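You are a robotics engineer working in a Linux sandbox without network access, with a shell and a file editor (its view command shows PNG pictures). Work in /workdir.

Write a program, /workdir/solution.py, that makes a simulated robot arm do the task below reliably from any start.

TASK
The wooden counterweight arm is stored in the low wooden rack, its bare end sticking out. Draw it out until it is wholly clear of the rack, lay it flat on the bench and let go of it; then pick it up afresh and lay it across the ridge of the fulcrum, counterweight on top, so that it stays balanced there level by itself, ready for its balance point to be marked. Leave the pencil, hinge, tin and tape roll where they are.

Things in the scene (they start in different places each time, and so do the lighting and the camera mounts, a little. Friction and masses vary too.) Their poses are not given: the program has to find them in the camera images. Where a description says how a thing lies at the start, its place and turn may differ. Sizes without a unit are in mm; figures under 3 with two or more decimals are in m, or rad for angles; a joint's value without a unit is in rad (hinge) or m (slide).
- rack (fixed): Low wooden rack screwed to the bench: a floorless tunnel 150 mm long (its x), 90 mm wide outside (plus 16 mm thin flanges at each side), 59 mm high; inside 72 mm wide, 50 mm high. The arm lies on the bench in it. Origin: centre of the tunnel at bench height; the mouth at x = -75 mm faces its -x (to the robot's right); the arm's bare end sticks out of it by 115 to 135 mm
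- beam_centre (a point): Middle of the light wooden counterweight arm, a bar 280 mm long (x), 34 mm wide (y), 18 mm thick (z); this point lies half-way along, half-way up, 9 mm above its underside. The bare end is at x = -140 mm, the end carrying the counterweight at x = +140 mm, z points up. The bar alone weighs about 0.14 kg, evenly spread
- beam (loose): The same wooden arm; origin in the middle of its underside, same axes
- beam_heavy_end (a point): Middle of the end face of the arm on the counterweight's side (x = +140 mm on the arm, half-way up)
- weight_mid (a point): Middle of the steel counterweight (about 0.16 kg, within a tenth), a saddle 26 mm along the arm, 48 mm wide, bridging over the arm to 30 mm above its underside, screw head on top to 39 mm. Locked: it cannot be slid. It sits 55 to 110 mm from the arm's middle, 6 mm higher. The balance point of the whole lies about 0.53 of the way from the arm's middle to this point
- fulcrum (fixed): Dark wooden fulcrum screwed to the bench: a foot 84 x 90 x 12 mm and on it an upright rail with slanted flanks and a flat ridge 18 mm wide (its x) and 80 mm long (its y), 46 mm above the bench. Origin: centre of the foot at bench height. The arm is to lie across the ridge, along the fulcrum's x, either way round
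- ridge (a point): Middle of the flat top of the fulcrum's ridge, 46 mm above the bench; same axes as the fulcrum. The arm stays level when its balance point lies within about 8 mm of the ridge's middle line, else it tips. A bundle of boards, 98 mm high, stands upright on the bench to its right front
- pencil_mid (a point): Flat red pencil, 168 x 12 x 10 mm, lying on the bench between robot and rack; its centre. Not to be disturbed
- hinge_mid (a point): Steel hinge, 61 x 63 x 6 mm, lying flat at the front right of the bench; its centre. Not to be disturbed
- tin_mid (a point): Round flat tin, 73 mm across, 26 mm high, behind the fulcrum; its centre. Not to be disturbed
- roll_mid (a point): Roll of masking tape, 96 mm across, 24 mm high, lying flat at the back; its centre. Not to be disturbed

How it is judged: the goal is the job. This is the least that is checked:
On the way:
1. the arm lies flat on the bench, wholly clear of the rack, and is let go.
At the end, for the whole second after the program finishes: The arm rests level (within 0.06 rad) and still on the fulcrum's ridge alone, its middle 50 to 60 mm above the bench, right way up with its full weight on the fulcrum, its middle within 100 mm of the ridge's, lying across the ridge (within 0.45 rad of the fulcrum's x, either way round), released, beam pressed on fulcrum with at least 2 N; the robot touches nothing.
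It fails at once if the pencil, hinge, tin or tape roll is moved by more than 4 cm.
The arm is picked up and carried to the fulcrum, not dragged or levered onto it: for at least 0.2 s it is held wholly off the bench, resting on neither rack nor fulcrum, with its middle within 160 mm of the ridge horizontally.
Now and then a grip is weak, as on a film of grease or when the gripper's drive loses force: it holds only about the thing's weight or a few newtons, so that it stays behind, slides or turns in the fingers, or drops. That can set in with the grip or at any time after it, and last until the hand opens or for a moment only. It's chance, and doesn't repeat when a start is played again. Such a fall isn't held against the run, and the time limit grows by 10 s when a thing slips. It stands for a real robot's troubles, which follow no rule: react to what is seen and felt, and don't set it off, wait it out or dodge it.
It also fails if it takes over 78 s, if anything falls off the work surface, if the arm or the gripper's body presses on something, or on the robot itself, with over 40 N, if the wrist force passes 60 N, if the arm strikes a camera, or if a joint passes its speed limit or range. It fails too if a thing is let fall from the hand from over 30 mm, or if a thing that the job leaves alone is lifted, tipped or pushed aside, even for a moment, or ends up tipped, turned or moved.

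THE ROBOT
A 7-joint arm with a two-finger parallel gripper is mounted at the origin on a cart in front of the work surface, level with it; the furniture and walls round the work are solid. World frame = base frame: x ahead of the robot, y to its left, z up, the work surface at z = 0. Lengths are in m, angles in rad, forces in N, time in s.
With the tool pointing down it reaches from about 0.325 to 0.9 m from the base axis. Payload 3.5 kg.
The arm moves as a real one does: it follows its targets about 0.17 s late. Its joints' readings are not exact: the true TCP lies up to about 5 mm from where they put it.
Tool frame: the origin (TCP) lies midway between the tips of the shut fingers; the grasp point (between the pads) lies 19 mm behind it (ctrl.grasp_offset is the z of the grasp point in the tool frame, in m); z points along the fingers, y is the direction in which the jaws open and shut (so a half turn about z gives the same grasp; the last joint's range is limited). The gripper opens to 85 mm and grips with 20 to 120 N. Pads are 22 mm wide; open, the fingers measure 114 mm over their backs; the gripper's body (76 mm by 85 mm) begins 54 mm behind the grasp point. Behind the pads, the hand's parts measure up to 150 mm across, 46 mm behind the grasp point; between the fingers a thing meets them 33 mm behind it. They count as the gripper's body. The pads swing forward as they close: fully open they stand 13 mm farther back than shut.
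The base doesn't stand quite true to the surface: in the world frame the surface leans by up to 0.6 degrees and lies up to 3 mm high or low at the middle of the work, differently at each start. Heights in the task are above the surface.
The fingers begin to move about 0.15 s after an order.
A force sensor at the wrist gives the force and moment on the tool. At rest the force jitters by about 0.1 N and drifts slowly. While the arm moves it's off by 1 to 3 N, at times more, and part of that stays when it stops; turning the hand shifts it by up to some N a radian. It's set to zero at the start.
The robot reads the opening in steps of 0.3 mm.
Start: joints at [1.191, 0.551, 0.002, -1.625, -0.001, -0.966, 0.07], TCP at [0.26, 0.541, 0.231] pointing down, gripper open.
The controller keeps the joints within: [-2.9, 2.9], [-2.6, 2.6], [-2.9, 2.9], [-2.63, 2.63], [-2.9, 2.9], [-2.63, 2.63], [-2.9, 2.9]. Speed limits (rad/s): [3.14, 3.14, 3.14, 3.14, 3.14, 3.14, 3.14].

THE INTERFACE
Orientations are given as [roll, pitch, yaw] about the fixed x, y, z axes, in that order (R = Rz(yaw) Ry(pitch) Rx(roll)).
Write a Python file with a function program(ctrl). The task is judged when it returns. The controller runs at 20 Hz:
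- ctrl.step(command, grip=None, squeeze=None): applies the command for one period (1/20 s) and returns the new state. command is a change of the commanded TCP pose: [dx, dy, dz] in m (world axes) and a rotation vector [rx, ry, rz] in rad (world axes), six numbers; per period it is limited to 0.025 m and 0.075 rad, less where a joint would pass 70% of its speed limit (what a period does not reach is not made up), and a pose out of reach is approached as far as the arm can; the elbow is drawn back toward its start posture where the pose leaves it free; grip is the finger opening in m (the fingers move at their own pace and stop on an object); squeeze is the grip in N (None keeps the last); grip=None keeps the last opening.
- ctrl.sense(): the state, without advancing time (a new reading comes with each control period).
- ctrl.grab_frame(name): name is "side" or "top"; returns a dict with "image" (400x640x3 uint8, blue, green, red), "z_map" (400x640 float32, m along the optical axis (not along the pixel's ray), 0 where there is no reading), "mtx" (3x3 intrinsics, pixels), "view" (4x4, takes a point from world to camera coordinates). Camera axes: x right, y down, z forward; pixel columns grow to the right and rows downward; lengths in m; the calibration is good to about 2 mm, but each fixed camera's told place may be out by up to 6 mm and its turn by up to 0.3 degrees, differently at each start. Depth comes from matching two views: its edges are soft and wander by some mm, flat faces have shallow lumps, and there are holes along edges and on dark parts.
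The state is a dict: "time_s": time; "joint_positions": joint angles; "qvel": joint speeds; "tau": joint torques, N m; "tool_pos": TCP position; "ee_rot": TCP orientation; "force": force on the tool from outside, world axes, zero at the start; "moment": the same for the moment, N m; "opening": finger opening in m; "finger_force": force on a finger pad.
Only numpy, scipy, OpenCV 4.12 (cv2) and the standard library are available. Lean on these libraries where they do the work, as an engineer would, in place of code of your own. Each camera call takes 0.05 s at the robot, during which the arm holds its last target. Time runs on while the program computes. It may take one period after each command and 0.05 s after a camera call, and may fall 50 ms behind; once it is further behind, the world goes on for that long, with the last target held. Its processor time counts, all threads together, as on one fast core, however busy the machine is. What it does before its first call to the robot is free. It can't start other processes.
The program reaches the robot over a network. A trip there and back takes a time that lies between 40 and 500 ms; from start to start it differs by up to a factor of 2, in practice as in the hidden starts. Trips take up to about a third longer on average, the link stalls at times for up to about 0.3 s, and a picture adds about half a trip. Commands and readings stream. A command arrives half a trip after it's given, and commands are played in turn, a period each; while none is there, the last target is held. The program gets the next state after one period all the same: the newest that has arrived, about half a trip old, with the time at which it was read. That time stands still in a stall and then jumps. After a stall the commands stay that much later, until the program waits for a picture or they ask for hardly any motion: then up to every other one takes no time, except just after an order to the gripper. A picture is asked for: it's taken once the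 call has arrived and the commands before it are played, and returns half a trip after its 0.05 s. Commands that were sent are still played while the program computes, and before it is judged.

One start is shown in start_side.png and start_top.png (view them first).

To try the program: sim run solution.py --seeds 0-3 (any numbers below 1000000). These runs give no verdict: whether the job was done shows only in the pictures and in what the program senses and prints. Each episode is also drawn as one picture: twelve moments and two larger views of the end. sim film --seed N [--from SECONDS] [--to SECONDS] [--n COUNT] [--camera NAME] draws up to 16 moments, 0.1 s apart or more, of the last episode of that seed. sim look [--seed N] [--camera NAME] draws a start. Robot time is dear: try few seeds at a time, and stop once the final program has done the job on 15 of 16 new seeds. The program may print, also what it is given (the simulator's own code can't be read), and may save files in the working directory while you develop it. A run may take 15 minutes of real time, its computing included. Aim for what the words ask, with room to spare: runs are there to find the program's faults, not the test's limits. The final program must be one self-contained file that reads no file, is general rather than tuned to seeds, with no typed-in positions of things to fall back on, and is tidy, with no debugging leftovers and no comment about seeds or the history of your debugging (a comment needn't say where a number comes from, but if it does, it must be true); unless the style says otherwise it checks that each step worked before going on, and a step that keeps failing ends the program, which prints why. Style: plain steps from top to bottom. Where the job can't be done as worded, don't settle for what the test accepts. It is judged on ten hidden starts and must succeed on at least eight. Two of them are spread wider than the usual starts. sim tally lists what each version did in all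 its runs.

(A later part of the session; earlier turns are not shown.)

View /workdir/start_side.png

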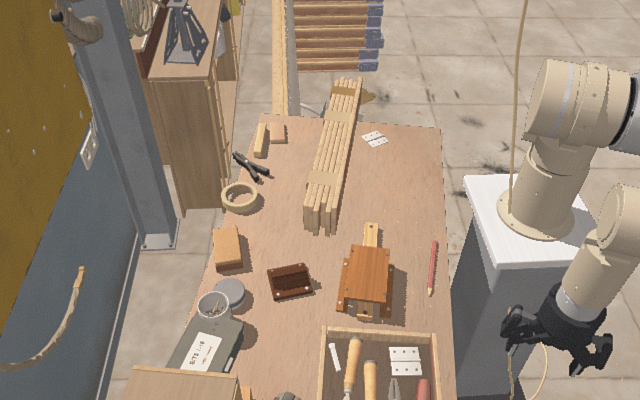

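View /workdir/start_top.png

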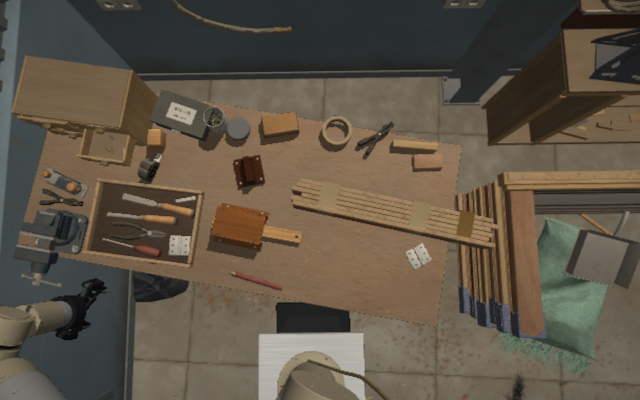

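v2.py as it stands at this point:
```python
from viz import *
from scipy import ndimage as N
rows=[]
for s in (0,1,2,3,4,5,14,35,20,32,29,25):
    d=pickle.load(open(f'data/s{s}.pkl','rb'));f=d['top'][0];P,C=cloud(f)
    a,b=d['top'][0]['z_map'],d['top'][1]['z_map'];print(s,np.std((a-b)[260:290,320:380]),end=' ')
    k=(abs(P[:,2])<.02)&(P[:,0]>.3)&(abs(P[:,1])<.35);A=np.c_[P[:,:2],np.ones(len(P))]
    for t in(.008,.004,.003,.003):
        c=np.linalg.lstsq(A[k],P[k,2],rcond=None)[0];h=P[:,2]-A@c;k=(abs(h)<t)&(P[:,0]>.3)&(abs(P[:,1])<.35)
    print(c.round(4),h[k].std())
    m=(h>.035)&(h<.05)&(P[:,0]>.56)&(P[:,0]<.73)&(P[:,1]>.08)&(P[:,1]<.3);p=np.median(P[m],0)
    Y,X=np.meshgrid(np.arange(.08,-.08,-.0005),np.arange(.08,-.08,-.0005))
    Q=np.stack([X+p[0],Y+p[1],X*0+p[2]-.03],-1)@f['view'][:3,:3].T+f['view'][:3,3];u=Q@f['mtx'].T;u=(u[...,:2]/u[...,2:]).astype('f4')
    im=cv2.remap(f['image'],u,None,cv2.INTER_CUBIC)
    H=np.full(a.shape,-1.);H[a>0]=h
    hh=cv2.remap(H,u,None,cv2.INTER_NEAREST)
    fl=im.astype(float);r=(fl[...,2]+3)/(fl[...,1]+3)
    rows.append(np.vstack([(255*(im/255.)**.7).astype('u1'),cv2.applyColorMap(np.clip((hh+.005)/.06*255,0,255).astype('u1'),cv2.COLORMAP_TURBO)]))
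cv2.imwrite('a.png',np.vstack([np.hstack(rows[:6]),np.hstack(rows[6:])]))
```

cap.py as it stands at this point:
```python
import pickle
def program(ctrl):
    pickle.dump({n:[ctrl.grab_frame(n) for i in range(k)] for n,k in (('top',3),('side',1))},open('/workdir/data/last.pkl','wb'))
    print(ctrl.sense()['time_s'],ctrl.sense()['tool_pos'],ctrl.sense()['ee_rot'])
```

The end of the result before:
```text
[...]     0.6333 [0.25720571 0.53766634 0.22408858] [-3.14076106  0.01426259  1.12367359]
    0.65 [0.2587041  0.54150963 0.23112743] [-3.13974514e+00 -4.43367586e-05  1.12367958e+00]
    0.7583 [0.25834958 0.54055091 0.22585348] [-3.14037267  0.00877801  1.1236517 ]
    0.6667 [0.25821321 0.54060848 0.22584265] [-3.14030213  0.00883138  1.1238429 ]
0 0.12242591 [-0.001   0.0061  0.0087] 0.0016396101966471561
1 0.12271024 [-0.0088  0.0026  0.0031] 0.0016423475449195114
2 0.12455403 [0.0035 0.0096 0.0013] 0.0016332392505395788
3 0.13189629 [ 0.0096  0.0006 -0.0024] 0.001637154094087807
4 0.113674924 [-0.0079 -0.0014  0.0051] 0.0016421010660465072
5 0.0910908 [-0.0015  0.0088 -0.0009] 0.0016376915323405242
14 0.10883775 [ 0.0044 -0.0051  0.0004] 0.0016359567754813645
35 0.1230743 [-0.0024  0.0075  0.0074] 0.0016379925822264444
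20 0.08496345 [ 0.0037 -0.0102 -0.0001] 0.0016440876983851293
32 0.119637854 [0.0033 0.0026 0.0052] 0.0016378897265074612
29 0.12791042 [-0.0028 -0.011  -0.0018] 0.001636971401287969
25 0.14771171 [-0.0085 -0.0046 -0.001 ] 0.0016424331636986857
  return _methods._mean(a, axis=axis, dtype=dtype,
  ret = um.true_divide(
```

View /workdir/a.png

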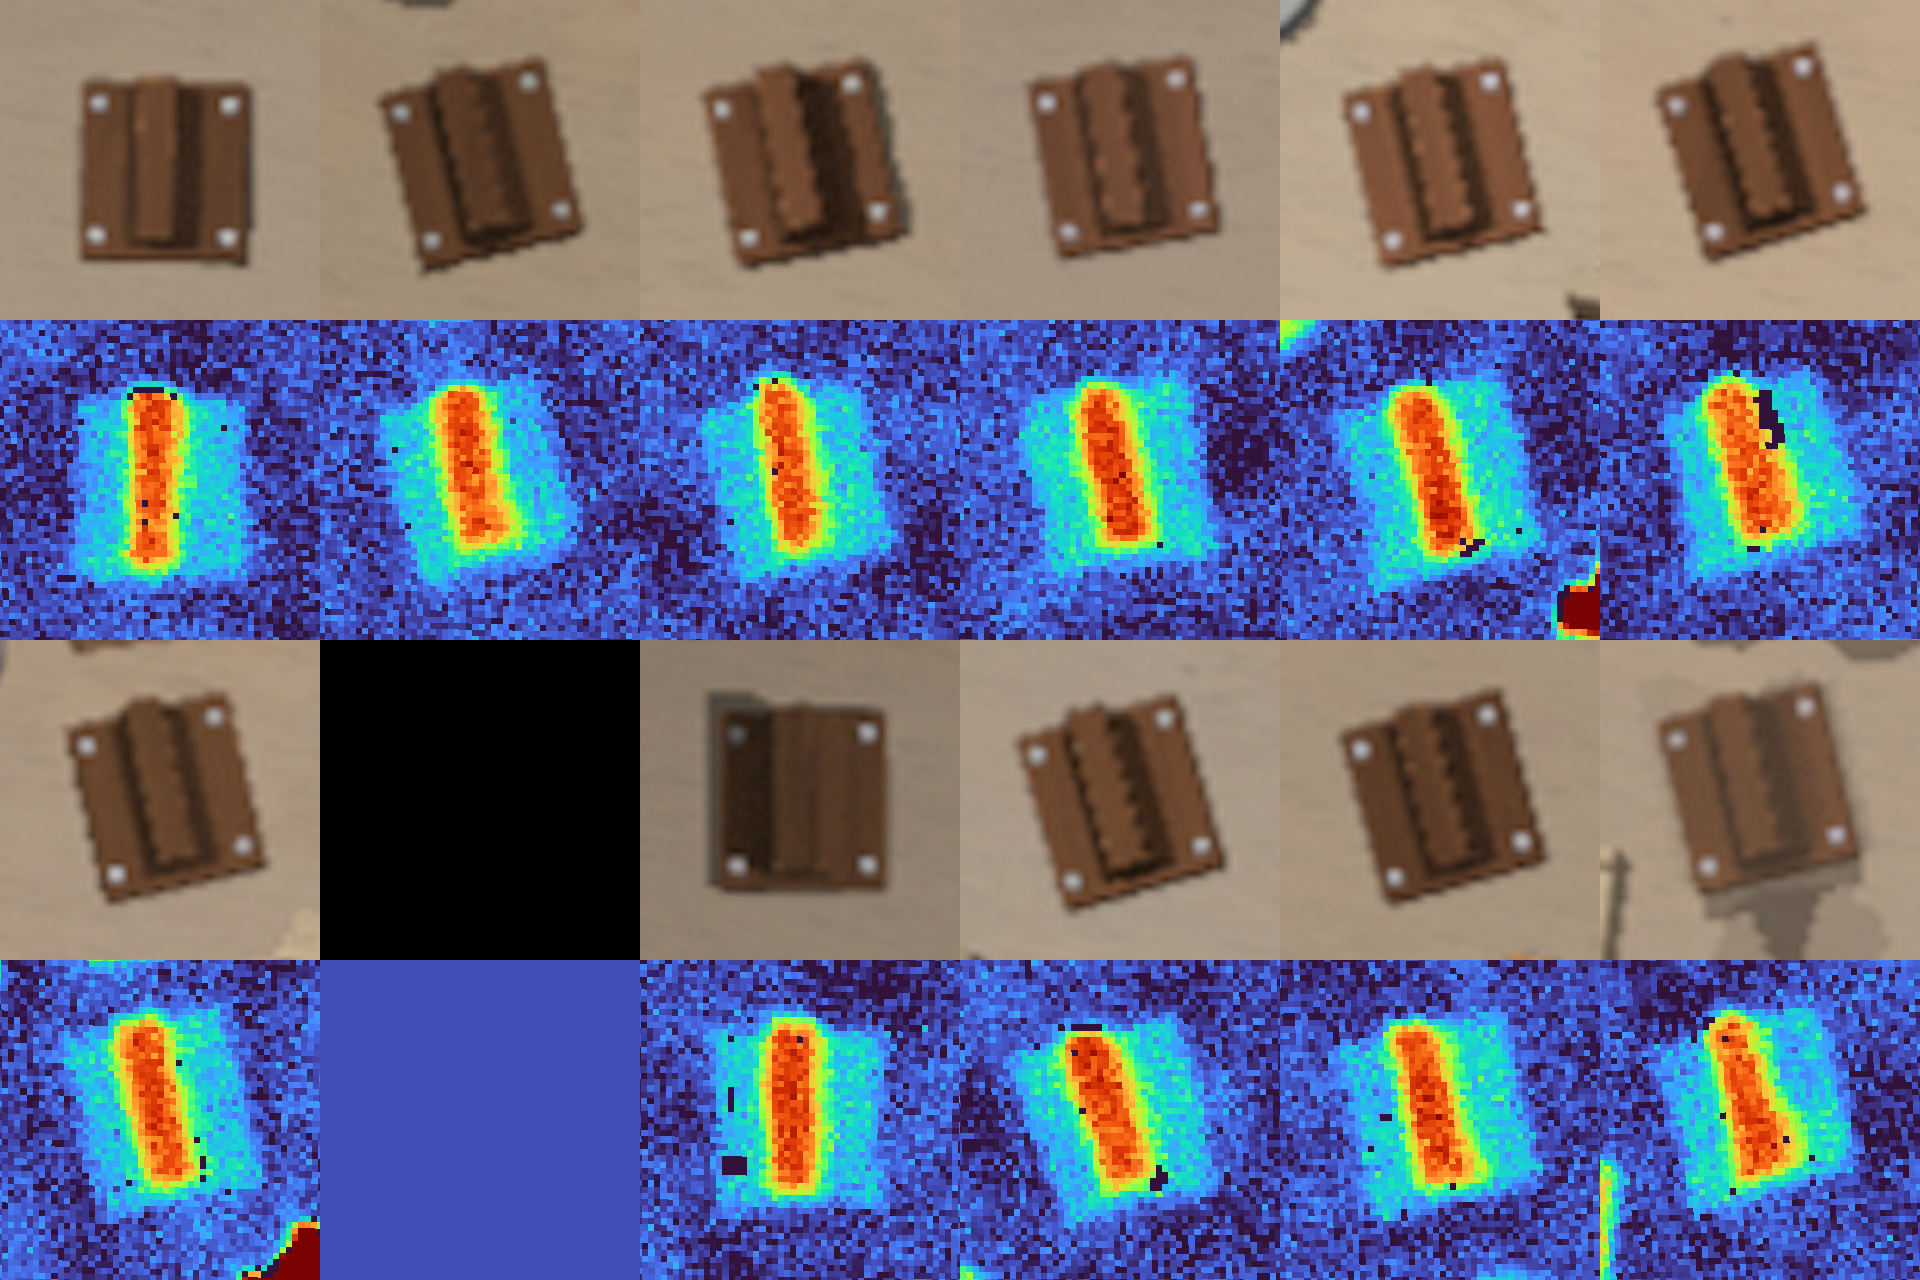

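```bash
cd /workdir; cat > p1.py <<'E'
"""Draw the counterweight arm out of its rack, lay it down, and balance it on the fulcrum.

The wooden arm is called the beam here, to tell it from the robot's arm. Places are given in
the bench frame: x and y as the top camera sees them, z above the bench. Units: m, rad, N, s.
"""
from dataclasses import dataclass

import cv2
import numpy as np
from scipy import ndimage
from scipy.interpolate import interp1d
from scipy.optimize import least_squares
from scipy.spatial.transform import Rotation, Slerp

cv2.setNumThreads(1)

BEAM_LENGTH, BEAM_WIDTH, BEAM_THICKNESS = 0.280, 0.034, 0.018
WEIGHT_LENGTH, WEIGHT_WIDTH, WEIGHT_TOP = 0.026, 0.048, 0.030
WEIGHT_RANGE = (0.055, 0.110)       # where on the beam the counterweight may sit
BALANCE_SHARE = 0.53                # balance point, as a share of the way to the counterweight
RACK_LENGTH, RACK_WIDTH, RACK_HEIGHT, TUNNEL_WIDTH = 0.150, 0.090, 0.059, 0.072
RIDGE_LENGTH, RIDGE_HEIGHT, FOOT_HEIGHT = 0.080, 0.046, 0.012
SCREW_SPACING = 0.066               # the four screws in the fulcrum's foot form a square

PERIOD = 0.05
MIN_REACH = 0.345
APPROACH_OPENING = 0.066
GRIP_HEIGHT = 0.0025                # TCP above the underside of the beam it holds
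TRAVEL_HEIGHT = 0.135               # fingertips pass over the boards
BUMP_FORCE = 15.0

CELL = 0.002                        # the height map covers the robot's reach in front of it
MAP_ORIGIN = np.array([0.2, -0.5])
MAP_SHAPE = (360, 520)
MAP_XY = MAP_ORIGIN + CELL * np.stack(np.indices(MAP_SHAPE), axis=-1)
LEVELS = np.arange(0.008, 0.125, 0.008)


class Failure(Exception):
    """A step cannot be done; the program ends."""


class Setback(Exception):
    """A step went wrong and may be tried again."""


# ---------------------------------------------------------------- geometry

@dataclass
class Pose:
    pos: np.ndarray
    rot: Rotation

    @property
    def yaw(self):
        return self.rot.as_euler("xyz")[2]

    @property
    def tilt(self):
        return np.arccos(np.clip(self.rot.as_matrix()[2, 2], -1, 1))

    def to_bench(self, points):
        return np.asarray(points) @ self.rot.as_matrix().T + self.pos

    def to_local(self, points):
        return (np.asarray(points) - self.pos) @ self.rot.as_matrix()

    def shifted(self, x=0.0, y=0.0, z=0.0):
        """This pose moved along its own axes."""
        return Pose(self.to_bench([x, y, z]), self.rot)

    def at_height(self, z):
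        return Pose(np.r_[self.pos[:2], z], self.rot)


def level_pose(xy, yaw, z=0.0):
    return Pose(np.r_[xy[:2], z], Rotation.from_euler("z", yaw))


def lattice(*axes):
    """All combinations of the given coordinates, one per row."""
    return np.stack(np.meshgrid(*axes, indexing="ij"), axis=-1).reshape(-1, len(axes))


def facing(yaw, reference):
    """The yaw or its half turn, whichever is nearer the reference."""
    return reference + (yaw - reference + np.pi / 2) % np.pi - np.pi / 2


def footprint(pose, length, width):
    """Mask of the map cells in a rectangle centred on the pose."""
    local = (MAP_XY - pose.pos[:2]) @ pose.rot.as_matrix()[:2, :2]
    return (np.abs(local) < [length / 2, width / 2]).all(axis=-1)


def hand_outline(opening):
    """Outermost points of the hand: origin at the TCP, y along the jaws' travel, z up."""
    half = opening / 2
    tiers = [(0.012, half + 0.014, 0.0), (0.020, half + 0.010, 0.045),
             (0.014, half + 0.032, 0.038), (0.014, half / 2 + 0.053, 0.058),
             (0.014, 0.069, 0.075), (0.038, 0.042, 0.073), (0.038, 0.0, 0.073)]
    return np.vstack([lattice([-x, x], [-y, y], [z]) for x, y, z in tiers])


BEAM_OUTLINE = lattice(np.linspace(-0.5, 0.5, 29) * BEAM_LENGTH,
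                       [-BEAM_WIDTH / 2, BEAM_WIDTH / 2], [0.0])
WEIGHT_ZONE = lattice(np.linspace(WEIGHT_RANGE[0] - WEIGHT_LENGTH / 2,
                                  WEIGHT_RANGE[1] + WEIGHT_LENGTH / 2, 9),
                      [-WEIGHT_WIDTH / 2, WEIGHT_WIDTH / 2], [0.0])


# ---------------------------------------------------------------- seeing

class View:
    """Frames of the top camera, as a picture, as points and as a map of heights."""

    def __init__(self, frames, plane=None):
        self.mtx, self.extrinsic = frames[0]["mtx"], frames[0]["view"]
        self.image = np.mean([f["image"] for f in frames], axis=0, dtype=np.float32)
        depths = np.array([f["z_map"] for f in frames])
        count = (depths > 0).sum(axis=0)
        rows, cols = np.nonzero(count)
        depth = depths.sum(axis=0)[rows, cols] / count[rows, cols]
        rays = np.c_[cols, rows, np.ones(len(rows))] @ np.linalg.inv(self.mtx).T
        points = (rays * depth[:, None] - self.extrinsic[:3, 3]) @ self.extrinsic[:3, :3]
        cells = np.rint((points[:, :2] - MAP_ORIGIN) / CELL).astype(int)
        keep = ((cells >= 0) & (cells < MAP_SHAPE)).all(axis=1) & (points[:, 2] < 0.2)
        points, cells = points[keep], cells[keep]
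        self.plane = fit_bench(points) if plane is None else plane
        points[:, 2] -= points[:, :2] @ self.plane[:2] + self.plane[2]
        self.points = points
        height = np.full(MAP_SHAPE, -np.inf)
        np.maximum.at(height, tuple(cells.T), points[:, 2])
        nearest = ndimage.distance_transform_edt(np.isinf(height), return_distances=False,
                                                 return_indices=True)
        self.height = cv2.medianBlur(height[tuple(nearest)].clip(0).astype(np.float32), 3)

    def colour(self, points):
        """Blue, green and red seen at bench-frame points (an array of m x n x 3)."""
        world = points.copy()
        world[..., 2] += points[..., :2] @ self.plane[:2] + self.plane[2]
        pixels = (world @ self.extrinsic[:3, :3].T + self.extrinsic[:3, 3]) @ self.mtx.T
        pixels = (pixels[..., :2] / pixels[..., 2:]).astype(np.float32)
        seen = cv2.remap(self.image, pixels, None, cv2.INTER_LINEAR)
        return np.moveaxis(seen + 1.0, -1, 0)


def look(ctrl, plane=None, frames=2):
    return View([ctrl.grab_frame("top") for _ in range(frames)], plane)


def fit_bench(points):
    """Coefficients a, b, c of the bench's plane z = a x + b y + c."""
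    design = np.c_[points[:, :2], np.ones(len(points))]
    plane = np.array([0, 0, np.median(points[np.abs(points[:, 2]) < 0.025, 2])])
    for tolerance in (0.010, 0.005, 0.004, 0.004):
        near = np.abs(points[:, 2] - design @ plane) < tolerance
        plane = np.linalg.lstsq(design[near], points[near, 2], rcond=None)[0]
    return plane


def blobs(mask, min_width):
    """Pose, length and width of each patch of the mask, taken as a rectangle."""
    size = int(min_width / CELL) | 1
    disc = cv2.getStructuringElement(cv2.MORPH_ELLIPSE, (size, size))
    labels, _ = ndimage.label(cv2.morphologyEx(mask.astype(np.uint8), cv2.MORPH_OPEN, disc))
    for label, box in enumerate(ndimage.find_objects(labels), 1):
        xy = MAP_XY[box][labels[box] == label]
        variances, axes = np.linalg.eigh(np.cov(xy.T))
        axis = axes[:, 1]
        low, high = np.percentile((xy - xy.mean(axis=0)) @ axis, [0.3, 99.7])
        centre = xy.mean(axis=0) + axis * (low + high) / 2
        yaw = facing(np.arctan2(axis[1], axis[0]), np.pi / 2)
        yield level_pose(centre, yaw), high - low, np.sqrt(12 * variances[0])


def best_shift(pose, shifts, pattern, score):
    """Try a pattern of points at each (x, y, yaw) from the pose; the best pose and its score."""
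    turns = Rotation.from_rotvec(shifts * [0, 0, 1])
    points = pattern @ turns.inv().as_matrix() + (shifts * [1, 1, 0])[:, None]
    scores = score(pose.to_bench(points))
    best = int(np.argmax(scores))
    return Pose(pose.shifted(*shifts[best, :2]).pos, pose.rot * turns[best]), scores[best]


def find_rack(view):
    """The rack, known by the height and size of its roof."""
    found = [(abs(length - RACK_LENGTH) + abs(width - RACK_WIDTH), pose) for pose, length, width
             in blobs(np.abs(view.height - RACK_HEIGHT) < 0.016, 0.03)]
    misfit, pose = min(found, key=lambda f: f[0], default=(np.inf, None))
    if misfit > 0.03:
        raise Failure("the rack is not to be seen")
    return pose


def find_fulcrum(view):
    """The fulcrum: roughly by the shape of its rail, finely by the bright screws in its foot."""
    screws = lattice([-0.5, 0.5], [-0.5, 0.5], [0]) * SCREW_SPACING + [0, 0, FOOT_HEIGHT + 0.001]
    spot = 0.006 * np.array([[0, 0, 0], [1, 0, 0], [-1, 0, 0], [0, 1, 0], [0, -1, 0]])
    pattern = (screws[:, None] + spot).reshape(-1, 3)

    def contrast(points):
        blue = np.log(view.colour(points)[0] + 10).reshape(-1, 4, 5)
        return (blue[..., 0] - blue[..., 1:].mean(axis=-1)).mean(axis=-1)

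    steps = np.linspace(-1, 1, 11)
    found = []
    for rail, length, width in blobs(view.height > 0.7 * RIDGE_HEIGHT, 0.01):
        if abs(length - RIDGE_LENGTH) < 0.02 and 0.014 < width < 0.04:
            pose = level_pose(rail.pos, facing(rail.yaw + np.pi / 2, np.pi / 2))
            for span in ([0.008, 0.008, 0.15], [0.0015, 0.0015, 0.03]):
                pose, score = best_shift(pose, lattice(steps, steps, steps) * span, pattern, contrast)
            found.append((score, pose))
    score, pose = max(found, key=lambda f: f[0], default=(0, None))
    print('DBG fulcrum',[round(float(f[0]),2) for f in found],pose.pos.round(4),round(pose.yaw,3))
    if score < 0.2:
        raise Failure("the fulcrum is not to be seen")
    return pose


def find_beam_at_rack(view, rack):
    """The beam lying in or before the rack's mouth, placed by its bare end."""
    low = (view.height > BEAM_THICKNESS / 2 + 0.001) & (view.height < 0.045)
    low &= ~footprint(rack, RACK_LENGTH + 0.016, RACK_WIDTH + 0.05)
    found = []
    for pose, length, width in blobs(low, 0.018):
        x, y, _ = rack.to_local(pose.pos)
        if 0.07 < length < BEAM_LENGTH + 0.02 and abs(width - BEAM_WIDTH) < 0.012 and -0.35 < x < 0:
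            found.append((abs(y), pose.shifted(x=(BEAM_LENGTH - length) / 2)))
    aside, pose = min(found, key=lambda f: f[0], default=(np.inf, None))
    if aside > 0.12:
        raise Failure("the arm is not to be seen at the rack's mouth")
    return pose


def gap_to_rack(beam, rack):
    """How far the beam lies before the rack's mouth; negative while it is inside."""
    return -RACK_LENGTH / 2 - rack.to_local(beam.to_bench(BEAM_OUTLINE))[:, 0].max()


def flat_things(view):
    """Mask of things too thin to show well in depth: the red pencil and the bright hinge."""
    blue, green, red = view.colour(np.dstack([MAP_XY, view.height]))
    bench = view.colour(view.points[None, np.abs(view.points[:, 2]) < 0.003][:, ::20])
    bench_blue, bench_green, bench_red = np.median(bench, axis=(1, 2))
    reddish = red / green > 1.25 * bench_red / bench_green
    steel = (blue / red > 1.25 * bench_blue / bench_red) & (blue > 1.1 * bench_blue)
    return ndimage.binary_opening(reddish | steel)


class Obstacles:
    """Tells how far points are, sideways, from anything that reaches up to their height."""

    def __init__(self, height):
        def distance(mask):
            return CELL * cv2.distanceTransform(mask.astype(np.uint8), cv2.DIST_L2, 5)
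        self.field = np.array([np.minimum(distance(height < z), 0.2) - distance(height >= z)
                               for z in LEVELS])

    def clearance(self, points):
        level = np.maximum(np.searchsorted(LEVELS, points[..., 2] - 0.005) - 1, 0)
        cells = np.moveaxis((points[..., :2] - MAP_ORIGIN) / CELL, -1, 0)
        return ndimage.map_coordinates(self.field, [level, *cells], order=1, mode="nearest")


# ---------------------------------------------------------------- planning

def plan_draw(beam, rack, obstacles):
    """Hand poses that draw the beam out, steering between the tunnel's walls and the boards."""
    inside = -gap_to_rack(beam, rack)
    grip_x = min(BEAM_LENGTH / 2 - inside - 0.036, 0.01)
    start = rack.to_local(beam.to_bench([grip_x, 0, 0]))
    knots, shares = np.linspace(0, 1, 9) ** 1.5, np.linspace(0, 1, 25)[1:] ** 1.5
    along = start[0] - (inside + 0.025) * shares
    solid = np.vstack([BEAM_OUTLINE, WEIGHT_ZONE]) - [grip_x, 0, 0]
    hand = hand_outline(0.05) + [0, 0, GRIP_HEIGHT]

    def course(steering):
        """Sideways place and turn in the rack's frame at each step of the draw."""
        steering = np.vstack([[start[1], beam.yaw - rack.yaw], steering.reshape(-1, 2)])
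        return interp1d(knots, steering, axis=0)(shares).T

    def shortfalls(steering):
        aside, turn = course(steering)
        turns = Rotation.from_rotvec(np.outer(-turn, [0, 0, 1])).as_matrix()
        places = np.c_[along, aside, 0 * aside]
        solids, hands = solid @ turns + places[:, None], hand @ turns + places[:, None]
        past_mouth = np.maximum(-solids[..., 0] - RACK_LENGTH / 2 - 0.008, 0)
        walls = (TUNNEL_WIDTH / 2 + past_mouth - np.abs(solids[..., 1])).min(axis=1)
        beam_room = obstacles.clearance(rack.to_bench(solids)).min(axis=1)
        hand_room = obstacles.clearance(rack.to_bench(hands)).min(axis=1)
        reach = np.linalg.norm(rack.to_bench(places), axis=1)
        lacking = np.r_[1.5 * (0.010 - walls), 0.025 - beam_room, 0.024 - hand_room,
                        2 * (MIN_REACH - reach)].clip(0)
        bends = np.r_[np.diff(np.r_[start[1], aside]),
                      0.15 * np.diff(np.r_[beam.yaw - rack.yaw, turn])]
        shortfalls.d=(walls,beam_room,hand_room,reach) #DBG
        return np.r_[lacking, 0.5 * bends]

    straight = np.tile([start[1], 0.0], len(knots) - 1)
    steering = least_squares(shortfalls, straight, method="lm", max_nfev=400,
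                             x_scale=np.tile([0.01, 0.07], len(knots) - 1)).x
    shortfalls(steering);print('DBG draw walls,beam,hand,reach',[round(a.min()*1e3) for a in shortfalls.d],'start',round(1e3*obstacles.clearance(beam.shifted(grip_x).to_bench(hand_outline(APPROACH_OPENING))).min()),'inside',round(inside,3),start.round(4),round(beam.yaw-rack.yaw,3),steering[-2:].round(3))
    return [beam.shifted(x=grip_x)] + [level_pose(rack.to_bench([x, y, 0]), rack.yaw + turn)
                                       for x, y, turn in zip(along, *course(steering))]
E
cat > t1.py <<'E'
from p1 import *
import pickle,time
ims=[]
for s in (0,1,2,3,4,5,14,35,20,32,29,25):
    d=pickle.load(open(f'data/s{s}.pkl','rb'));t=time.process_time();print(s)
    v=View(d['top']);t0=time.process_time();r=find_rack(v);f=find_fulcrum(v);b=find_beam_at_rack(v,r)
    H=np.maximum(v.height,.01*flat_things(v));H[footprint(b,.3,.06)|footprint(r,.18,.14)]=0
    o=Obstacles(H);t1=time.process_time();p=plan_draw(b,r,o);print('  t',round(t0-t,2),round(t1-t,2),round(time.process_time()-t1,2))
    im=np.moveaxis(v.colour(np.dstack([MAP_XY,v.height])),0,-1).clip(0,255).astype('u1').copy();im[H>.008,0]=255
    im=cv2.resize(im,None,fx=2,fy=2)
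    def dots(P,c):
        for q in P: cv2.circle(im,tuple(int(a) for a in ((q[:2]-MAP_ORIGIN)/CELL*2+1)[::-1]),1,c,-1)
    gx=b.to_local(p[0].pos)[0]
    for q in p:dots(q.to_bench(hand_outline(.05)[16:20]),(0,0,255))
    for q in (p[0],p[-1]):dots(q.to_bench(BEAM_OUTLINE-[gx,0,0]),(0,255,0))
    dots(r.to_bench(lattice(np.linspace(-.075,.075,20),[-.045,.045],[0])),(0,255,255));dots(f.to_bench(lattice([-.033,0,.033],[-.033,.033],[0])),(0,255,255))
    ims.append(im[::-1,::-1][160:680,220:940])
cv2.imwrite('a.png',cv2.resize(np.vstack([np.hstack(ims[i:i+3]) for i in range(0,12,3)]),None,fx=.85,fy=.85,interpolation=cv2.INTER_AREA))
E
OMP_NUM_THREADS=1 OPENBLAS_NUM_THREADS=1 python3 t1.py
```

View /workdir/a.png

```text
0
DBG fulcrum [1.16] [0.6213 0.1491 0.    ] 1.532
DBG draw walls,beam,hand,reach [6, 61, 45, 382] start 36 inside 0.166 [-0.1113  0.0055  0.    ] 0.016 [ 0.002 -0.001]
  t 0.05 0.13 0.26
1
DBG fulcrum [1.09] [0.6591 0.204  0.    ] 1.802
DBG draw walls,beam,hand,reach [-1, 15, 0, 411] start 3 inside 0.155 [-0.1115  0.0005  0.    ] -0.037 [ 0.054 -0.294]
  t 0.05 0.13 0.38
2
DBG fulcrum [1.09] [0.6647 0.2254 0.    ] 1.78
DBG draw walls,beam,hand,reach [8, 20, 37, 402] start 54 inside 0.157 [-0.1111  0.0041  0.    ] 0.004 [ 0.003 -0.006]
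  t 0.05 0.12 0.11
3
DBG fulcrum [1.0] [0.6145 0.1656 0.    ] 1.723
DBG draw walls,beam,hand,reach [7, 35, 52, 386] start 50 inside 0.149 [-0.1112 -0.0044  0.    ] -0.016 [-0.001  0.012]
  t 0.05 0.13 0.1
4
DBG fulcrum [1.03] [0.6515 0.1183 0.    ] 1.792
DBG draw walls,beam,hand,reach [11, 69, 32, 399] start 30 inside 0.162 [-0.1114  0.0035  0.    ] -0.027 [ 0.004 -0.027]
  t 0.05 0.12 0.11
5
DBG fulcrum [0.97, 0.09] [0.6654 0.208  0.    ] 1.862
DBG draw walls,beam,hand,reach [3, 72, 46, 388] start 43 inside 0.147 [-0.1116 -0.0031  0.    ] -0.05 [ 0.002 -0.019]
  t 0.06 0.14 0.17
14
DBG fulcrum [1.16] [0.6827 0.1011 0.    ] 1.8
DBG draw walls,beam,hand,reach [2, 17, 8, 415] start 11 inside 0.159 [-0.1112 -0.0002  0.    ] -0.016 [ 0.046 -0.112]
  t 0.04 0.11 2.69
35
DBG fulcrum [0.88] [0.6883 0.0486 0.    ] 1.676
DBG draw walls,beam,hand,reach [6, 21, 21, 419] start 32 inside 0.146 [-0.1118 -0.0115  0.    ] 0.074 [ 0.024 -0.161]
  t 0.04 0.11 2.84
20
DBG fulcrum [1.2, 0.04] [0.6341 0.1509 0.    ] 1.564
DBG draw walls,beam,hand,reach [9, 15, 24, 348] start 27 inside 0.154 [-0.1114 -0.0061  0.    ] 0.025 [ 0.007 -0.046]
  t 0.04 0.12 0.11
32
DBG fulcrum [1.03] [0.6659 0.271  0.    ] 1.837
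DBG draw walls,beam,hand,reach [5, 80, 37, 397] start 41 inside 0.158 [-0.1113  0.005   0.    ] 0.022 [ 0.001 -0.009]
  t 0.05 0.12 0.09
29
DBG fulcrum [1.12, 0.11] [0.5974 0.2029 0.    ] 1.855
DBG draw walls,beam,hand,reach [8, 25, 28, 389] start 28 inside 0.149 [-0.1113  0.0015  0.    ] 0.021 [ 0.029 -0.169]
  t 0.05 0.13 0.2
25
DBG fulcrum [0.97] [0.6153 0.2639 0.    ] 1.804
DBG draw walls,beam,hand,reach [12, 75, 33, 404] start 34 inside 0.141 [-0.111  0.     0.   ] -0.001 [ 0.    -0.001]
  t 0.04 0.12 0.03
```

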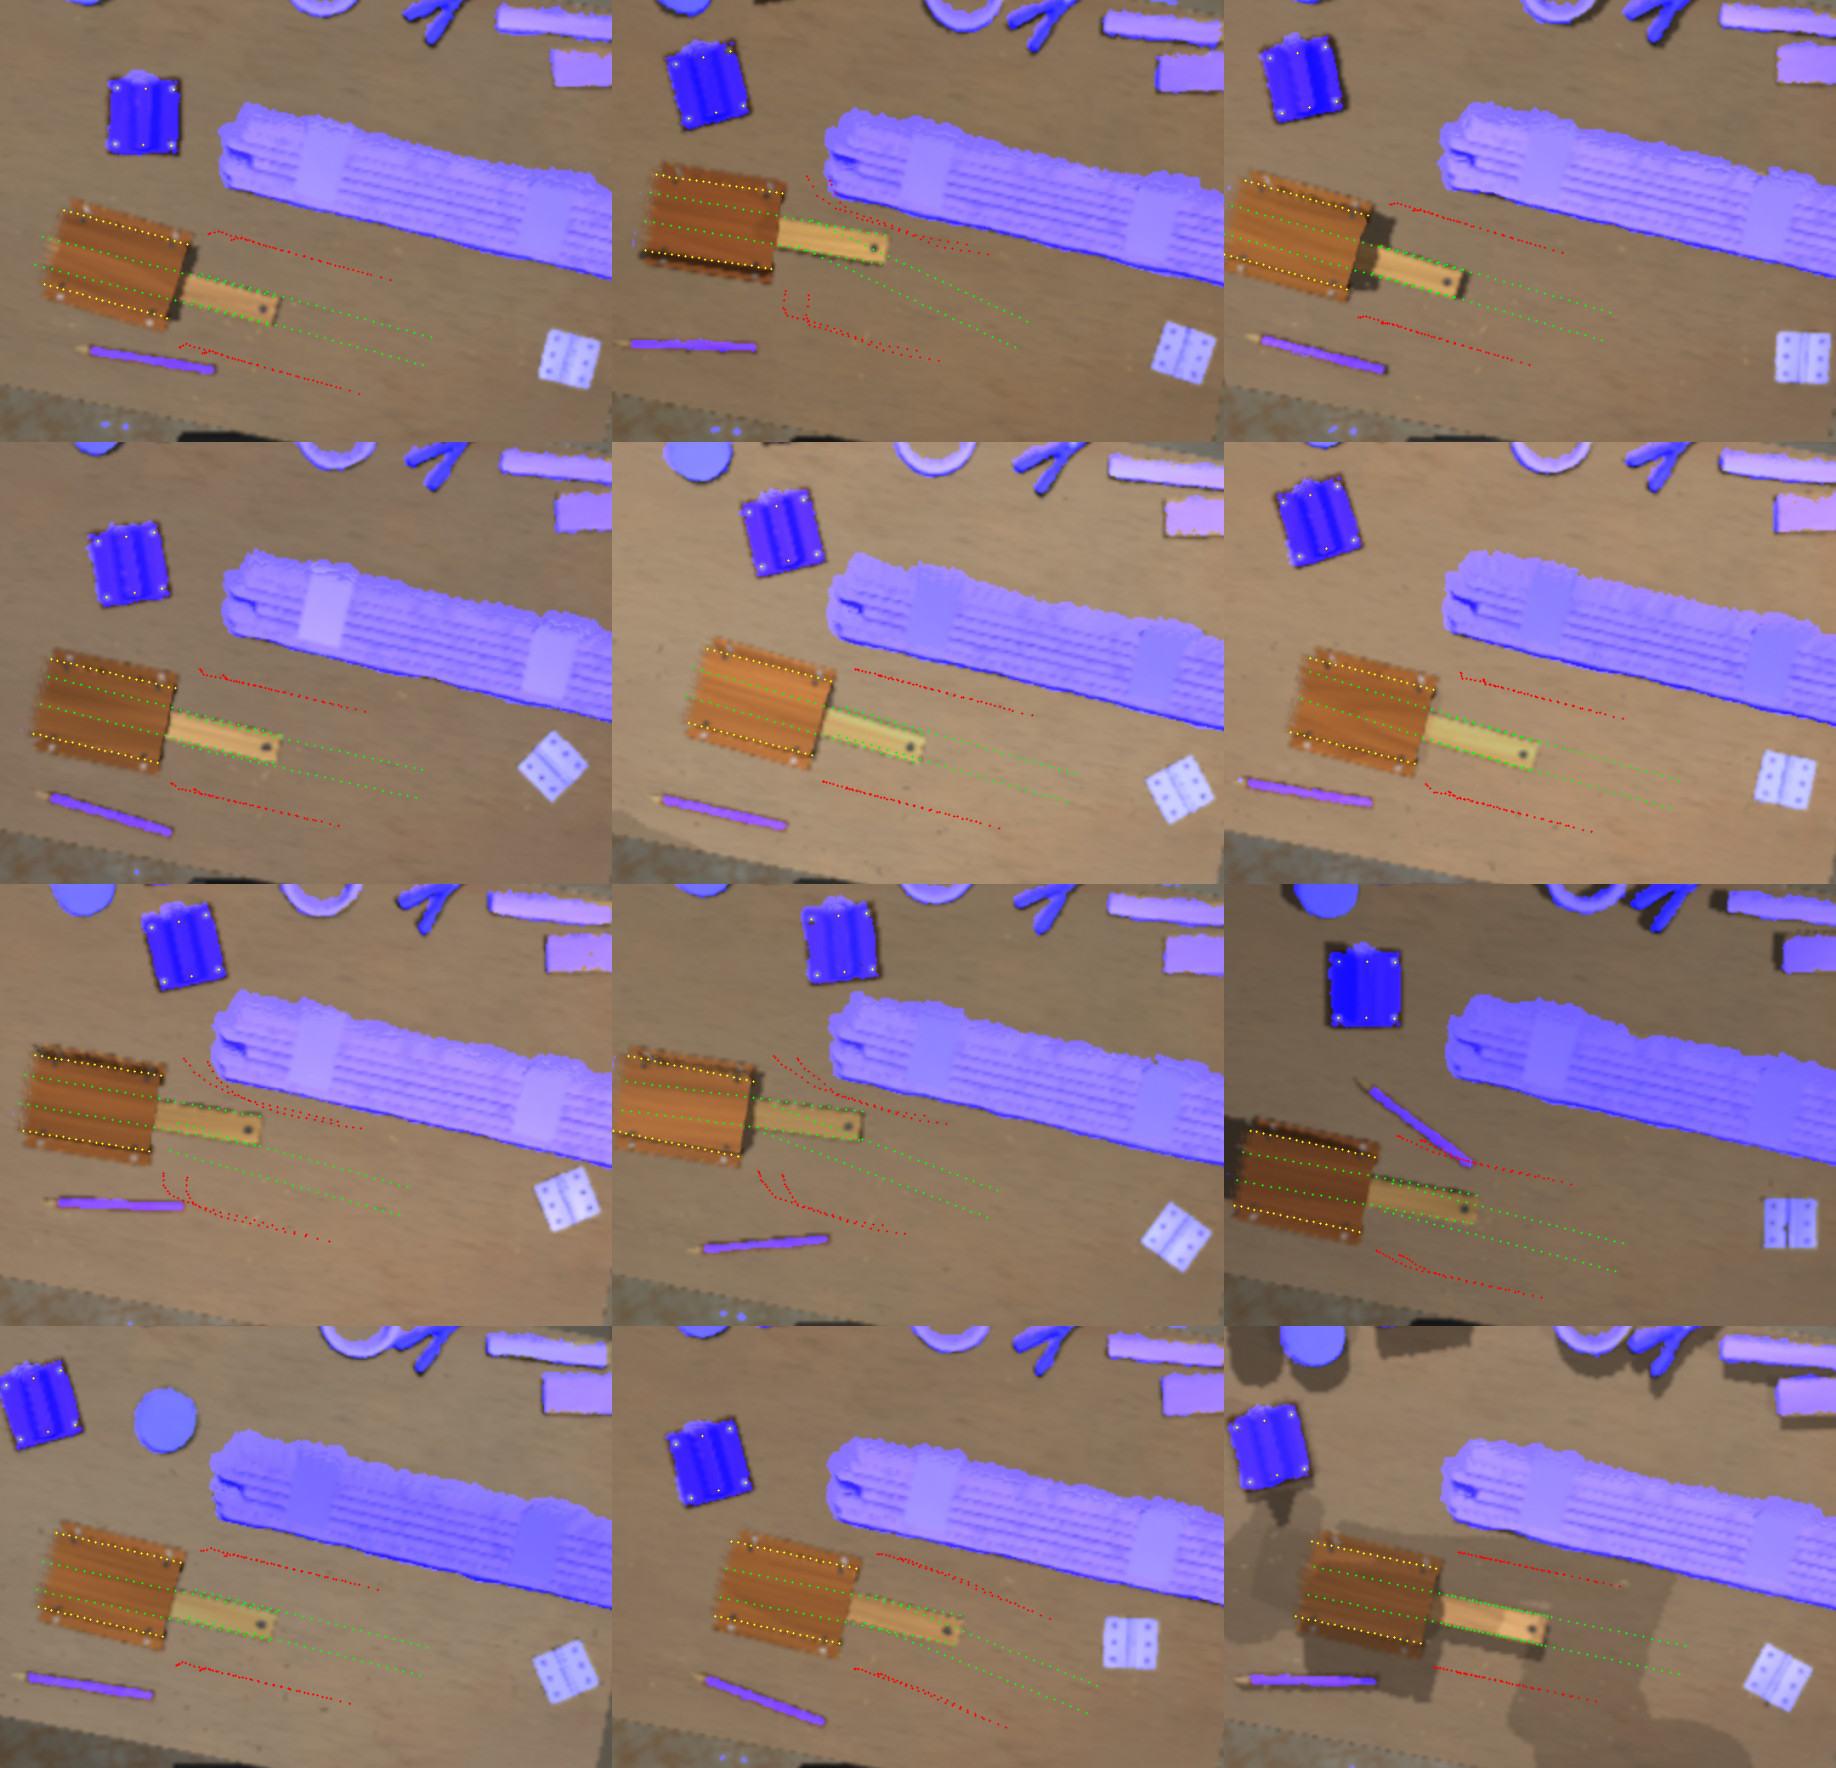

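```bash
cd /workdir; python3 - <<'E'
s=open('p1.py').read()
s=s[:s.index('def plan_draw')]
s=s.replace('''        raise Failure("the arm is not to be seen at the rack's mouth")
    return pose
''','''        raise Failure("the arm is not to be seen at the rack's mouth")
    return align_to_edges(view, pose, np.linspace(-0.135, -0.03, 36))
''').replace('def find_beam_at_rack','''def align_to_edges(view, beam, stations):
    """The beam's pose shifted sideways and turned onto its light top face in the picture."""
    across = (BEAM_WIDTH / 2 + np.array([0.003, -0.003, -0.003, 0.003])) * [-1, -1, 1, 1]
    pattern = lattice(stations, across, [BEAM_THICKNESS])

    def contrast(points):
        blue, green, _ = np.log(view.colour(points))
        wood = (2 * green - blue).reshape(len(points), -1, 4)
        return np.tanh(2 * (wood[..., 1:3] - wood[..., ::3])).mean(axis=(1, 2))

    shifts = lattice([0], np.linspace(-0.01, 0.01, 29), np.linspace(-0.07, 0.07, 29))
    return best_shift(beam, shifts, pattern, contrast)[0]


def find_beam_at_rack''')
s+='''def plan_draw(beam, rack, obstacles, lean):
    """Hand poses that draw the beam out, steering between the tunnel's walls and the boards.

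    The hand leans toward the robot by the given angle. Also returns its least clearance.
    """
    inside = -gap_to_rack(beam, rack)
    grip_x = min(BEAM_LENGTH / 2 - inside - 0.036, 0.01)
    start = rack.to_local(beam.to_bench([grip_x, 0, 0]))
    knots, shares = np.linspace(0, 1, 9) ** 1.5, np.linspace(0, 1, 25) ** 1.5
    along = start[0] - (inside + 0.025) * shares
    solid = np.vstack([BEAM_OUTLINE, WEIGHT_ZONE]) - [grip_x, 0, 0]
    hold = Pose(np.array([0, 0, GRIP_HEIGHT + 0.022 * lean]), Rotation.from_euler("x", -lean))
    hand = hold.to_bench(hand_outline(0.055))
    next_hand = hand_outline(APPROACH_OPENING) + [0.03 - grip_x, 0, 0]

    def course(steering):
        """Sideways place and turn in the rack's frame at each step of the draw."""
        steering = np.vstack([[start[1], beam.yaw - rack.yaw], steering.reshape(-1, 2)])
        return interp1d(knots, steering, axis=0)(shares).T

    def swept(points, aside, turn):
        turns = Rotation.from_rotvec(np.outer(-turn, [0, 0, 1])).as_matrix()
        return points @ turns + np.c_[along, aside, 0 * aside][:, None]

    def room(points):
        return obstacles.clearance(rack.to_bench(points)).min(axis=-1)

    def shortfalls(steering):
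        aside, turn = course(steering)
        solids = swept(solid, aside, turn)
        past_mouth = np.maximum(-solids[..., 0] - RACK_LENGTH / 2 - 0.008, 0)
        walls = (TUNNEL_WIDTH / 2 + past_mouth - np.abs(solids[..., 1])).min(axis=1)
        reach = np.linalg.norm(rack.to_bench(np.c_[along, aside, 0 * aside]), axis=1)
        lacking = np.r_[2 * (0.010 - walls), 2 * (MIN_REACH - reach), MARGIN - room(solids),
                        MARGIN - room(swept(hand, aside, turn)),
                        2 * (MARGIN - room(swept(next_hand, aside, turn)[-1]))]
        shortfalls.d=(walls,room(solids),reach,MARGIN-lacking[-1]/2) #DBG
        return np.r_[lacking.clip(0), 0.5 * np.diff(aside), 0.08 * np.diff(turn)]

    straight = np.tile([start[1], 0.0], len(knots) - 1)
    aside, turn = course(least_squares(shortfalls, straight, max_nfev=30,
                                       x_scale=np.tile([0.01, 0.07], len(knots) - 1)).x)
    print('DBG draw lean',lean,'walls,beam,reach,next',[round(a.min()*1e3) for a in shortfalls.d],'hand',round(1e3*room(swept(hand, aside, turn)).min()),'inside',round(inside,3),start.round(4),round(beam.yaw-rack.yaw,3),aside[-1].round(3),turn[-1].round(3))
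    path = [level_pose(rack.to_bench([x, y, 0]), rack.yaw + yaw) * hold
            for x, y, yaw in zip(along, aside, turn)]
    return path, room(swept(hand, aside, turn)).min()


# ---------------------------------------------------------------- moving

def tip_setback(opening):
    """How far behind the TCP the fingertips stand: they swing on an arc."""
    return 0.013 * (opening / 0.085) ** 2.5


class Hand:
    """Moves the TCP through bench-frame poses whose z points up, against the fingers."""

    def __init__(self, ctrl, plane, middle):
        self.ctrl = ctrl
        self.slope = plane[:2]
        self.bench_z = -self.slope @ middle[:2]     # corrected when the bench is first touched
        self.holding = False
        self.pose = self.measured(ctrl.sense())

    def measured(self, state):
        pos = state["tool_pos"] - [0, 0, self.slope @ state["tool_pos"][:2] + self.bench_z]
        rot = Rotation.from_euler("xyz", state["ee_rot"]) * Rotation.from_euler("x", np.pi)
        return Pose(pos, rot)

    def step(self, pose, **orders):
        shift = pose.pos - self.pose.pos
        shift[2] += self.slope @ shift[:2]
        turn = (pose.rot * self.pose.rot.inv()).as_rotvec()
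        self.pose = pose
        state = self.ctrl.step(np.r_[shift, turn], **orders)
        if self.holding and state["opening"] < BEAM_WIDTH - 0.008:
            self.holding = False
            raise Setback("the arm slipped out of the fingers")
        return state

    def settle(self):
        """Wait until the commands are played and the robot stands still."""
        begun = self.ctrl.sense()["time_s"]
        for _ in range(30):
            state = self.step(self.pose)
            if state["time_s"] - begun > 0.3 and np.abs(state["qvel"]).max() < 0.012:
                break
        return state

    def move(self, *path, speed=0.25):
        """Go through the poses with a smooth start and stop; back off from a bump."""
        path = [self.pose, *path]
        places = np.array([p.pos for p in path])
        turns = Rotation.concatenate([p.rot for p in path])
        legs = np.maximum(np.linalg.norm(np.diff(places, axis=0), axis=1) / speed,
                          (turns[1:] * turns[:-1].inv()).magnitude() / min(4 * speed, 0.7))
        times = np.r_[0, np.cumsum(legs + 1e-6)]
        phase = np.linspace(0, np.pi, int(times[-1] / PERIOD) + 6)[1:]
        samples = times[-1] * (1 - np.cos(phase)) / 2
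        rest_force, done = self.ctrl.sense()["force"], [self.pose]
        for pos, rot in zip(interp1d(times, places, axis=0)(samples), Slerp(times, turns)(samples)):
            done.append(Pose(pos, rot))
            if np.linalg.norm(self.step(done[-1])["force"]) > np.linalg.norm(rest_force) + BUMP_FORCE:
                for pose in done[::-3][1:6]:
                    self.step(pose)
                self.settle()
                raise Setback("the hand met resistance")

    def arrive(self, *path):
        """Move, and take out any difference between the commanded and the measured pose."""
        self.move(*path)
        self.pose = self.measured(self.settle())
        self.move(path[-1])

    def touch_down(self, depth):
        """Creep down until something is felt, and stay there without pressing.

        The robot is stiff and its readings late, so the command stays just ahead of the reading.
        """
        rest = state = self.settle()
        top, sent = self.pose, 0.0
        while sent < depth:
            gone = rest["tool_pos"][2] - state["tool_pos"][2]
            if state["force"][2] - rest["force"][2] > TOUCH_FORCE:
                self.step(top.at_height(top.pos[2] - gone + 0.0002))
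                return
            sent += np.clip(gone + 0.0009 - sent, 0.00002, 0.00016)
            state = self.step(top.at_height(top.pos[2] - sent))
        raise Setback("nothing was felt underneath")

    def work_fingers(self, opening, squeeze=None):
        """Order an opening and wait for the fingers to stop; the opening they reach."""
        states = [self.step(self.pose, grip=opening, squeeze=squeeze)]
        for _ in range(60):
            states.append(self.step(self.pose))
            earlier = [s for s in states if states[0]["time_s"] + 0.45 < s["time_s"]
                       < states[-1]["time_s"] - 0.15]
            if earlier and abs(earlier[-1]["opening"] - states[-1]["opening"]) < 0.0005:
                break
        return states[-1]["opening"]

    def grip(self, squeeze):
        self.settle()
        opening = self.work_fingers(BEAM_WIDTH - 0.016, squeeze)
        if abs(opening - BEAM_WIDTH) > 0.006:
            raise Setback(f"the fingers closed to {opening * 1000:.0f} mm, not on the bar")
        self.holding = True

    def let_go(self, opening=APPROACH_OPENING):
        self.holding = False
        for _ in range(3):
            if self.work_fingers(opening) > opening - 0.005:
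                return
        raise Failure("the fingers do not open")

    def withdraw(self, park):
        """Rise straight up, then leave the camera's view."""
        self.move(self.pose.at_height(max(TRAVEL_HEIGHT, self.pose.pos[2] + 0.05)), speed=0.2)
        self.move(park, speed=0.35)
        self.settle()

'''
s=s.replace('BUMP_FORCE = 15.0','MARGIN = 0.024                      # clearance aimed for; it covers the camera\'s error\nTOUCH_FORCE, BUMP_FORCE = 4.0, 14.0')
s=s.replace('''    def to_bench(self''','''    def __mul__(self, local):
        return Pose(self.to_bench(local.pos), self.rot * local.rot)

    def to_bench(self''',1)
open('p2.py','w').write(s)
open('e2.py','w').write(s+'''
def program(ctrl):
    import pickle
    L=[];F=[]
    class C:
        sense=ctrl.sense
        def step(s,*a,**k): r=ctrl.step(*a,**k);L.append(r);return r
        def grab_frame(s,n): r=ctrl.grab_frame(n);F.append(r);return r
    try: prog(C())
    finally: pickle.dump((L,F),open('/workdir/data/last.pkl','wb'))
def prog(ctrl):
    v=look(ctrl,frames=3);r=find_rack(v);f=find_fulcrum(v);b=find_beam_at_rack(v,r)
    H=np.maximum(v.height,.01*flat_things(v));H[footprint(b,.3,.06)|footprint(r,.18,.14)]=0
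    o=Obstacles(H)
    for lean in (0,.2):
        path,room=plan_draw(b,r,o,lean)
        if room>.017:break
    h=Hand(ctrl,v.plane,b.pos);park=h.pose
    h.step(h.pose,grip=APPROACH_OPENING)
    g=path[0]
    h.arrive(g.shifted(z=TRAVEL_HEIGHT))
    low=.04*lean-tip_setback(APPROACH_OPENING)
    h.move(g.at_height(low+.009),speed=.1)
    h.touch_down(.02)
    err=h.pose.pos[2]-low;print('bench',err,ctrl.sense()['time_s']);h.bench_z+=err;h.pose=h.pose.at_height(low)
    h.move(g,speed=.05);h.grip(40)
    h.move(*[p.at_height(p.pos[2]+.002) for p in path],speed=.06)
    h.touch_down(.008);print(h.pose.pos)
    h.let_go(.055);h.withdraw(park);look(ctrl,v.plane)
''')
E
cat > t2.py <<'E'
from p2 import *
import pickle,time
for s in (0,1,2,3,4,5,14,35,20,32,29,25):
    d=pickle.load(open(f'data/s{s}.pkl','rb'));print(s,end=' ')
    v=View(d['top']);r=find_rack(v);b=find_beam_at_rack(v,r)
    H=np.maximum(v.height,.01*flat_things(v));H[footprint(b,.3,.06)|footprint(r,.18,.14)]=0
    o=Obstacles(H);t1=time.process_time()
    for l in (0,.2):
        if plan_draw(b,r,o,l)[1]>.017:break
    print(round(time.process_time()-t1,2))
E
OMP_NUM_THREADS=1 python3 t2.py
for s in 29 1; do sim run e2.py --seeds $s; mv data/last.pkl data/d$s.pkl; done
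cat > log.py <<'E'
import pickle,sys,numpy as np
np.set_printoptions(suppress=True,linewidth=200)
L=pickle.load(open(sys.argv[1],'rb'))[0]
for s in [s for s in L if float(sys.argv[2])<s['time_s']<float(sys.argv[3])][::int(sys.argv[4])]:print('%.2f'%s['time_s'],(s['tool_pos']*1e3).round(1),s['force'].round(1),s['moment'].round(2),round(s['opening']*1e3,1),round(s['finger_force'],1))
E
python3 log.py data/d29.pkl 7 17 4;python3 log.py data/d1.pkl 7 19 4
```

```text
0 DBG draw lean 0 walls,beam,reach,next [7, 64, 385, 53] hand 42 inside 0.166 [-0.1111  0.0053  0.    ] -0.004 -0.001 -0.004
0.19
1 DBG draw lean 0 walls,beam,reach,next [3, 13, 412, 18] hand -2 inside 0.154 [-0.1112  0.0028  0.    ] -0.012 0.053 -0.131
DBG draw lean 0.2 walls,beam,reach,next [4, 13, 410, 19] hand 11 inside 0.154 [-0.1112  0.0028  0.    ] -0.012 0.055 -0.144
0.58
2 DBG draw lean 0 walls,beam,reach,next [9, 16, 403, 41] hand 38 inside 0.157 [-0.1113  0.004   0.    ] -0.021 0.002 -0.001
0.24
3 DBG draw lean 0 walls,beam,reach,next [11, 33, 387, 52] hand 51 inside 0.149 [-0.1111 -0.0017  0.    ] 0.004 -0.002 0.004
0.03
4 DBG draw lean 0 walls,beam,reach,next [8, 71, 399, 33] hand 32 inside 0.162 [-0.1116  0.004   0.    ] -0.047 0.003 -0.014
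0.08
5 DBG draw lean 0 walls,beam,reach,next [7, 73, 390, 46] hand 47 inside 0.147 [-0.1114  0.0003  0.    ] -0.03 0.0 -0.0
0.17
14 DBG draw lean 0 walls,beam,reach,next [2, 35, 401, 24] hand 2 inside 0.159 [-0.1111  0.003   0.    ] 0.004 0.06 -0.182
DBG draw lean 0.2 walls,beam,reach,next [6, 35, 418, 17] hand 17 inside 0.159 [-0.1111  0.003   0.    ] 0.004 0.043 -0.079
0.56
35 DBG draw lean 0 walls,beam,reach,next [6, 20, 410, 27] hand 21 inside 0.146 [-0.1117 -0.009   0.    ] 0.064 0.034 -0.081
0.27
20 DBG draw lean 0 walls,beam,reach,next [10, 14, 344, 23] hand 23 inside 0.154 [-0.1113 -0.0037  0.    ] 0.02 0.011 -0.006
0.24
32 DBG draw lean 0 walls,beam,reach,next [5, 80, 397, 39] hand 37 inside 0.157 [-0.1112  0.0048  0.    ] 0.012 0.001 -0.011
0.16
29 DBG draw lean 0 walls,beam,reach,next [8, 23, 387, 46] hand 27 inside 0.149 [-0.1114  0.0009  0.    ] -0.029 0.031 -0.141
0.28
25 DBG draw lean 0 walls,beam,reach,next [11, 74, 403, 32] hand 34 inside 0.141 [-0.111   0.0007  0.    ] -0.001 0.001 -0.001
0.03
seed 29: stopped at 0.60 s: the program stopped with an error, or used up its computing time (0.6 s)
  peaks (forces smoothed over 0.04 s; joint_speed as a share of its limit): {'wrist_N': 0.24, 'joint_speed': 0.0}
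  printed:
    Traceback (most recent call last):
      File "/workdir/e2.py", line 456, in program
        try: prog(C())
             ~~~~^^^^^
      File "/workdir/e2.py", line 465, in prog
        h=Hand(ctrl,v.plane,b.pos);park=h.pose
      File "/workdir/e2.py", line 349, in __init__
        self.pose = self.measured(ctrl.sense())
                                  ~~~~~~~~~~^^
    TypeError: make.<locals>.<lambda>() takes 0 positional arguments but 1 was given
    DBG fulcrum [1.12, 0.11] [0.5974 0.2029 0.    ] 1.855
    DBG draw lean 0 walls,beam,reach,next [8, 23, 387, 46] hand 27 inside 0.149 [-0.1114  0.0009  0.    ] -0.029 0.031 -0.141
1 run
seed 1: stopped at 0.63 s: the program stopped with an error, or used up its computing time (0.63 s)
  peaks (forces smoothed over 0.04 s; joint_speed as a share of its limit): {'wrist_N': 0.23, 'joint_speed': 0.0}
  printed:
    Traceback (most recent call last):
      File "/workdir/e2.py", line 456, in program
        try: prog(C())
             ~~~~^^^^^
      File "/workdir/e2.py", line 465, in prog
        h=Hand(ctrl,v.plane,b.pos);park=h.pose
      File "/workdir/e2.py", line 349, in __init__
        self.pose = self.measured(ctrl.sense())
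                                  ~~~~~~~~~~^^
    TypeError: make.<locals>.<lambda>() takes 0 positional arguments but 1 was given
    DBG fulcrum [1.09] [0.6589 0.2039 0.    ] 1.808
    DBG draw lean 0 walls,beam,reach,next [3, 13, 412, 18] hand 0 inside 0.153 [-0.1112  0.0019  0.    ] -0.011 0.051 -0.125
    DBG draw lean 0.2 walls,beam,reach,next [5, 13, 403, 23] hand 13 inside 0.153 [-0.1112  0.0019  0.    ] -0.011 0.06 -0.187
1 run
```

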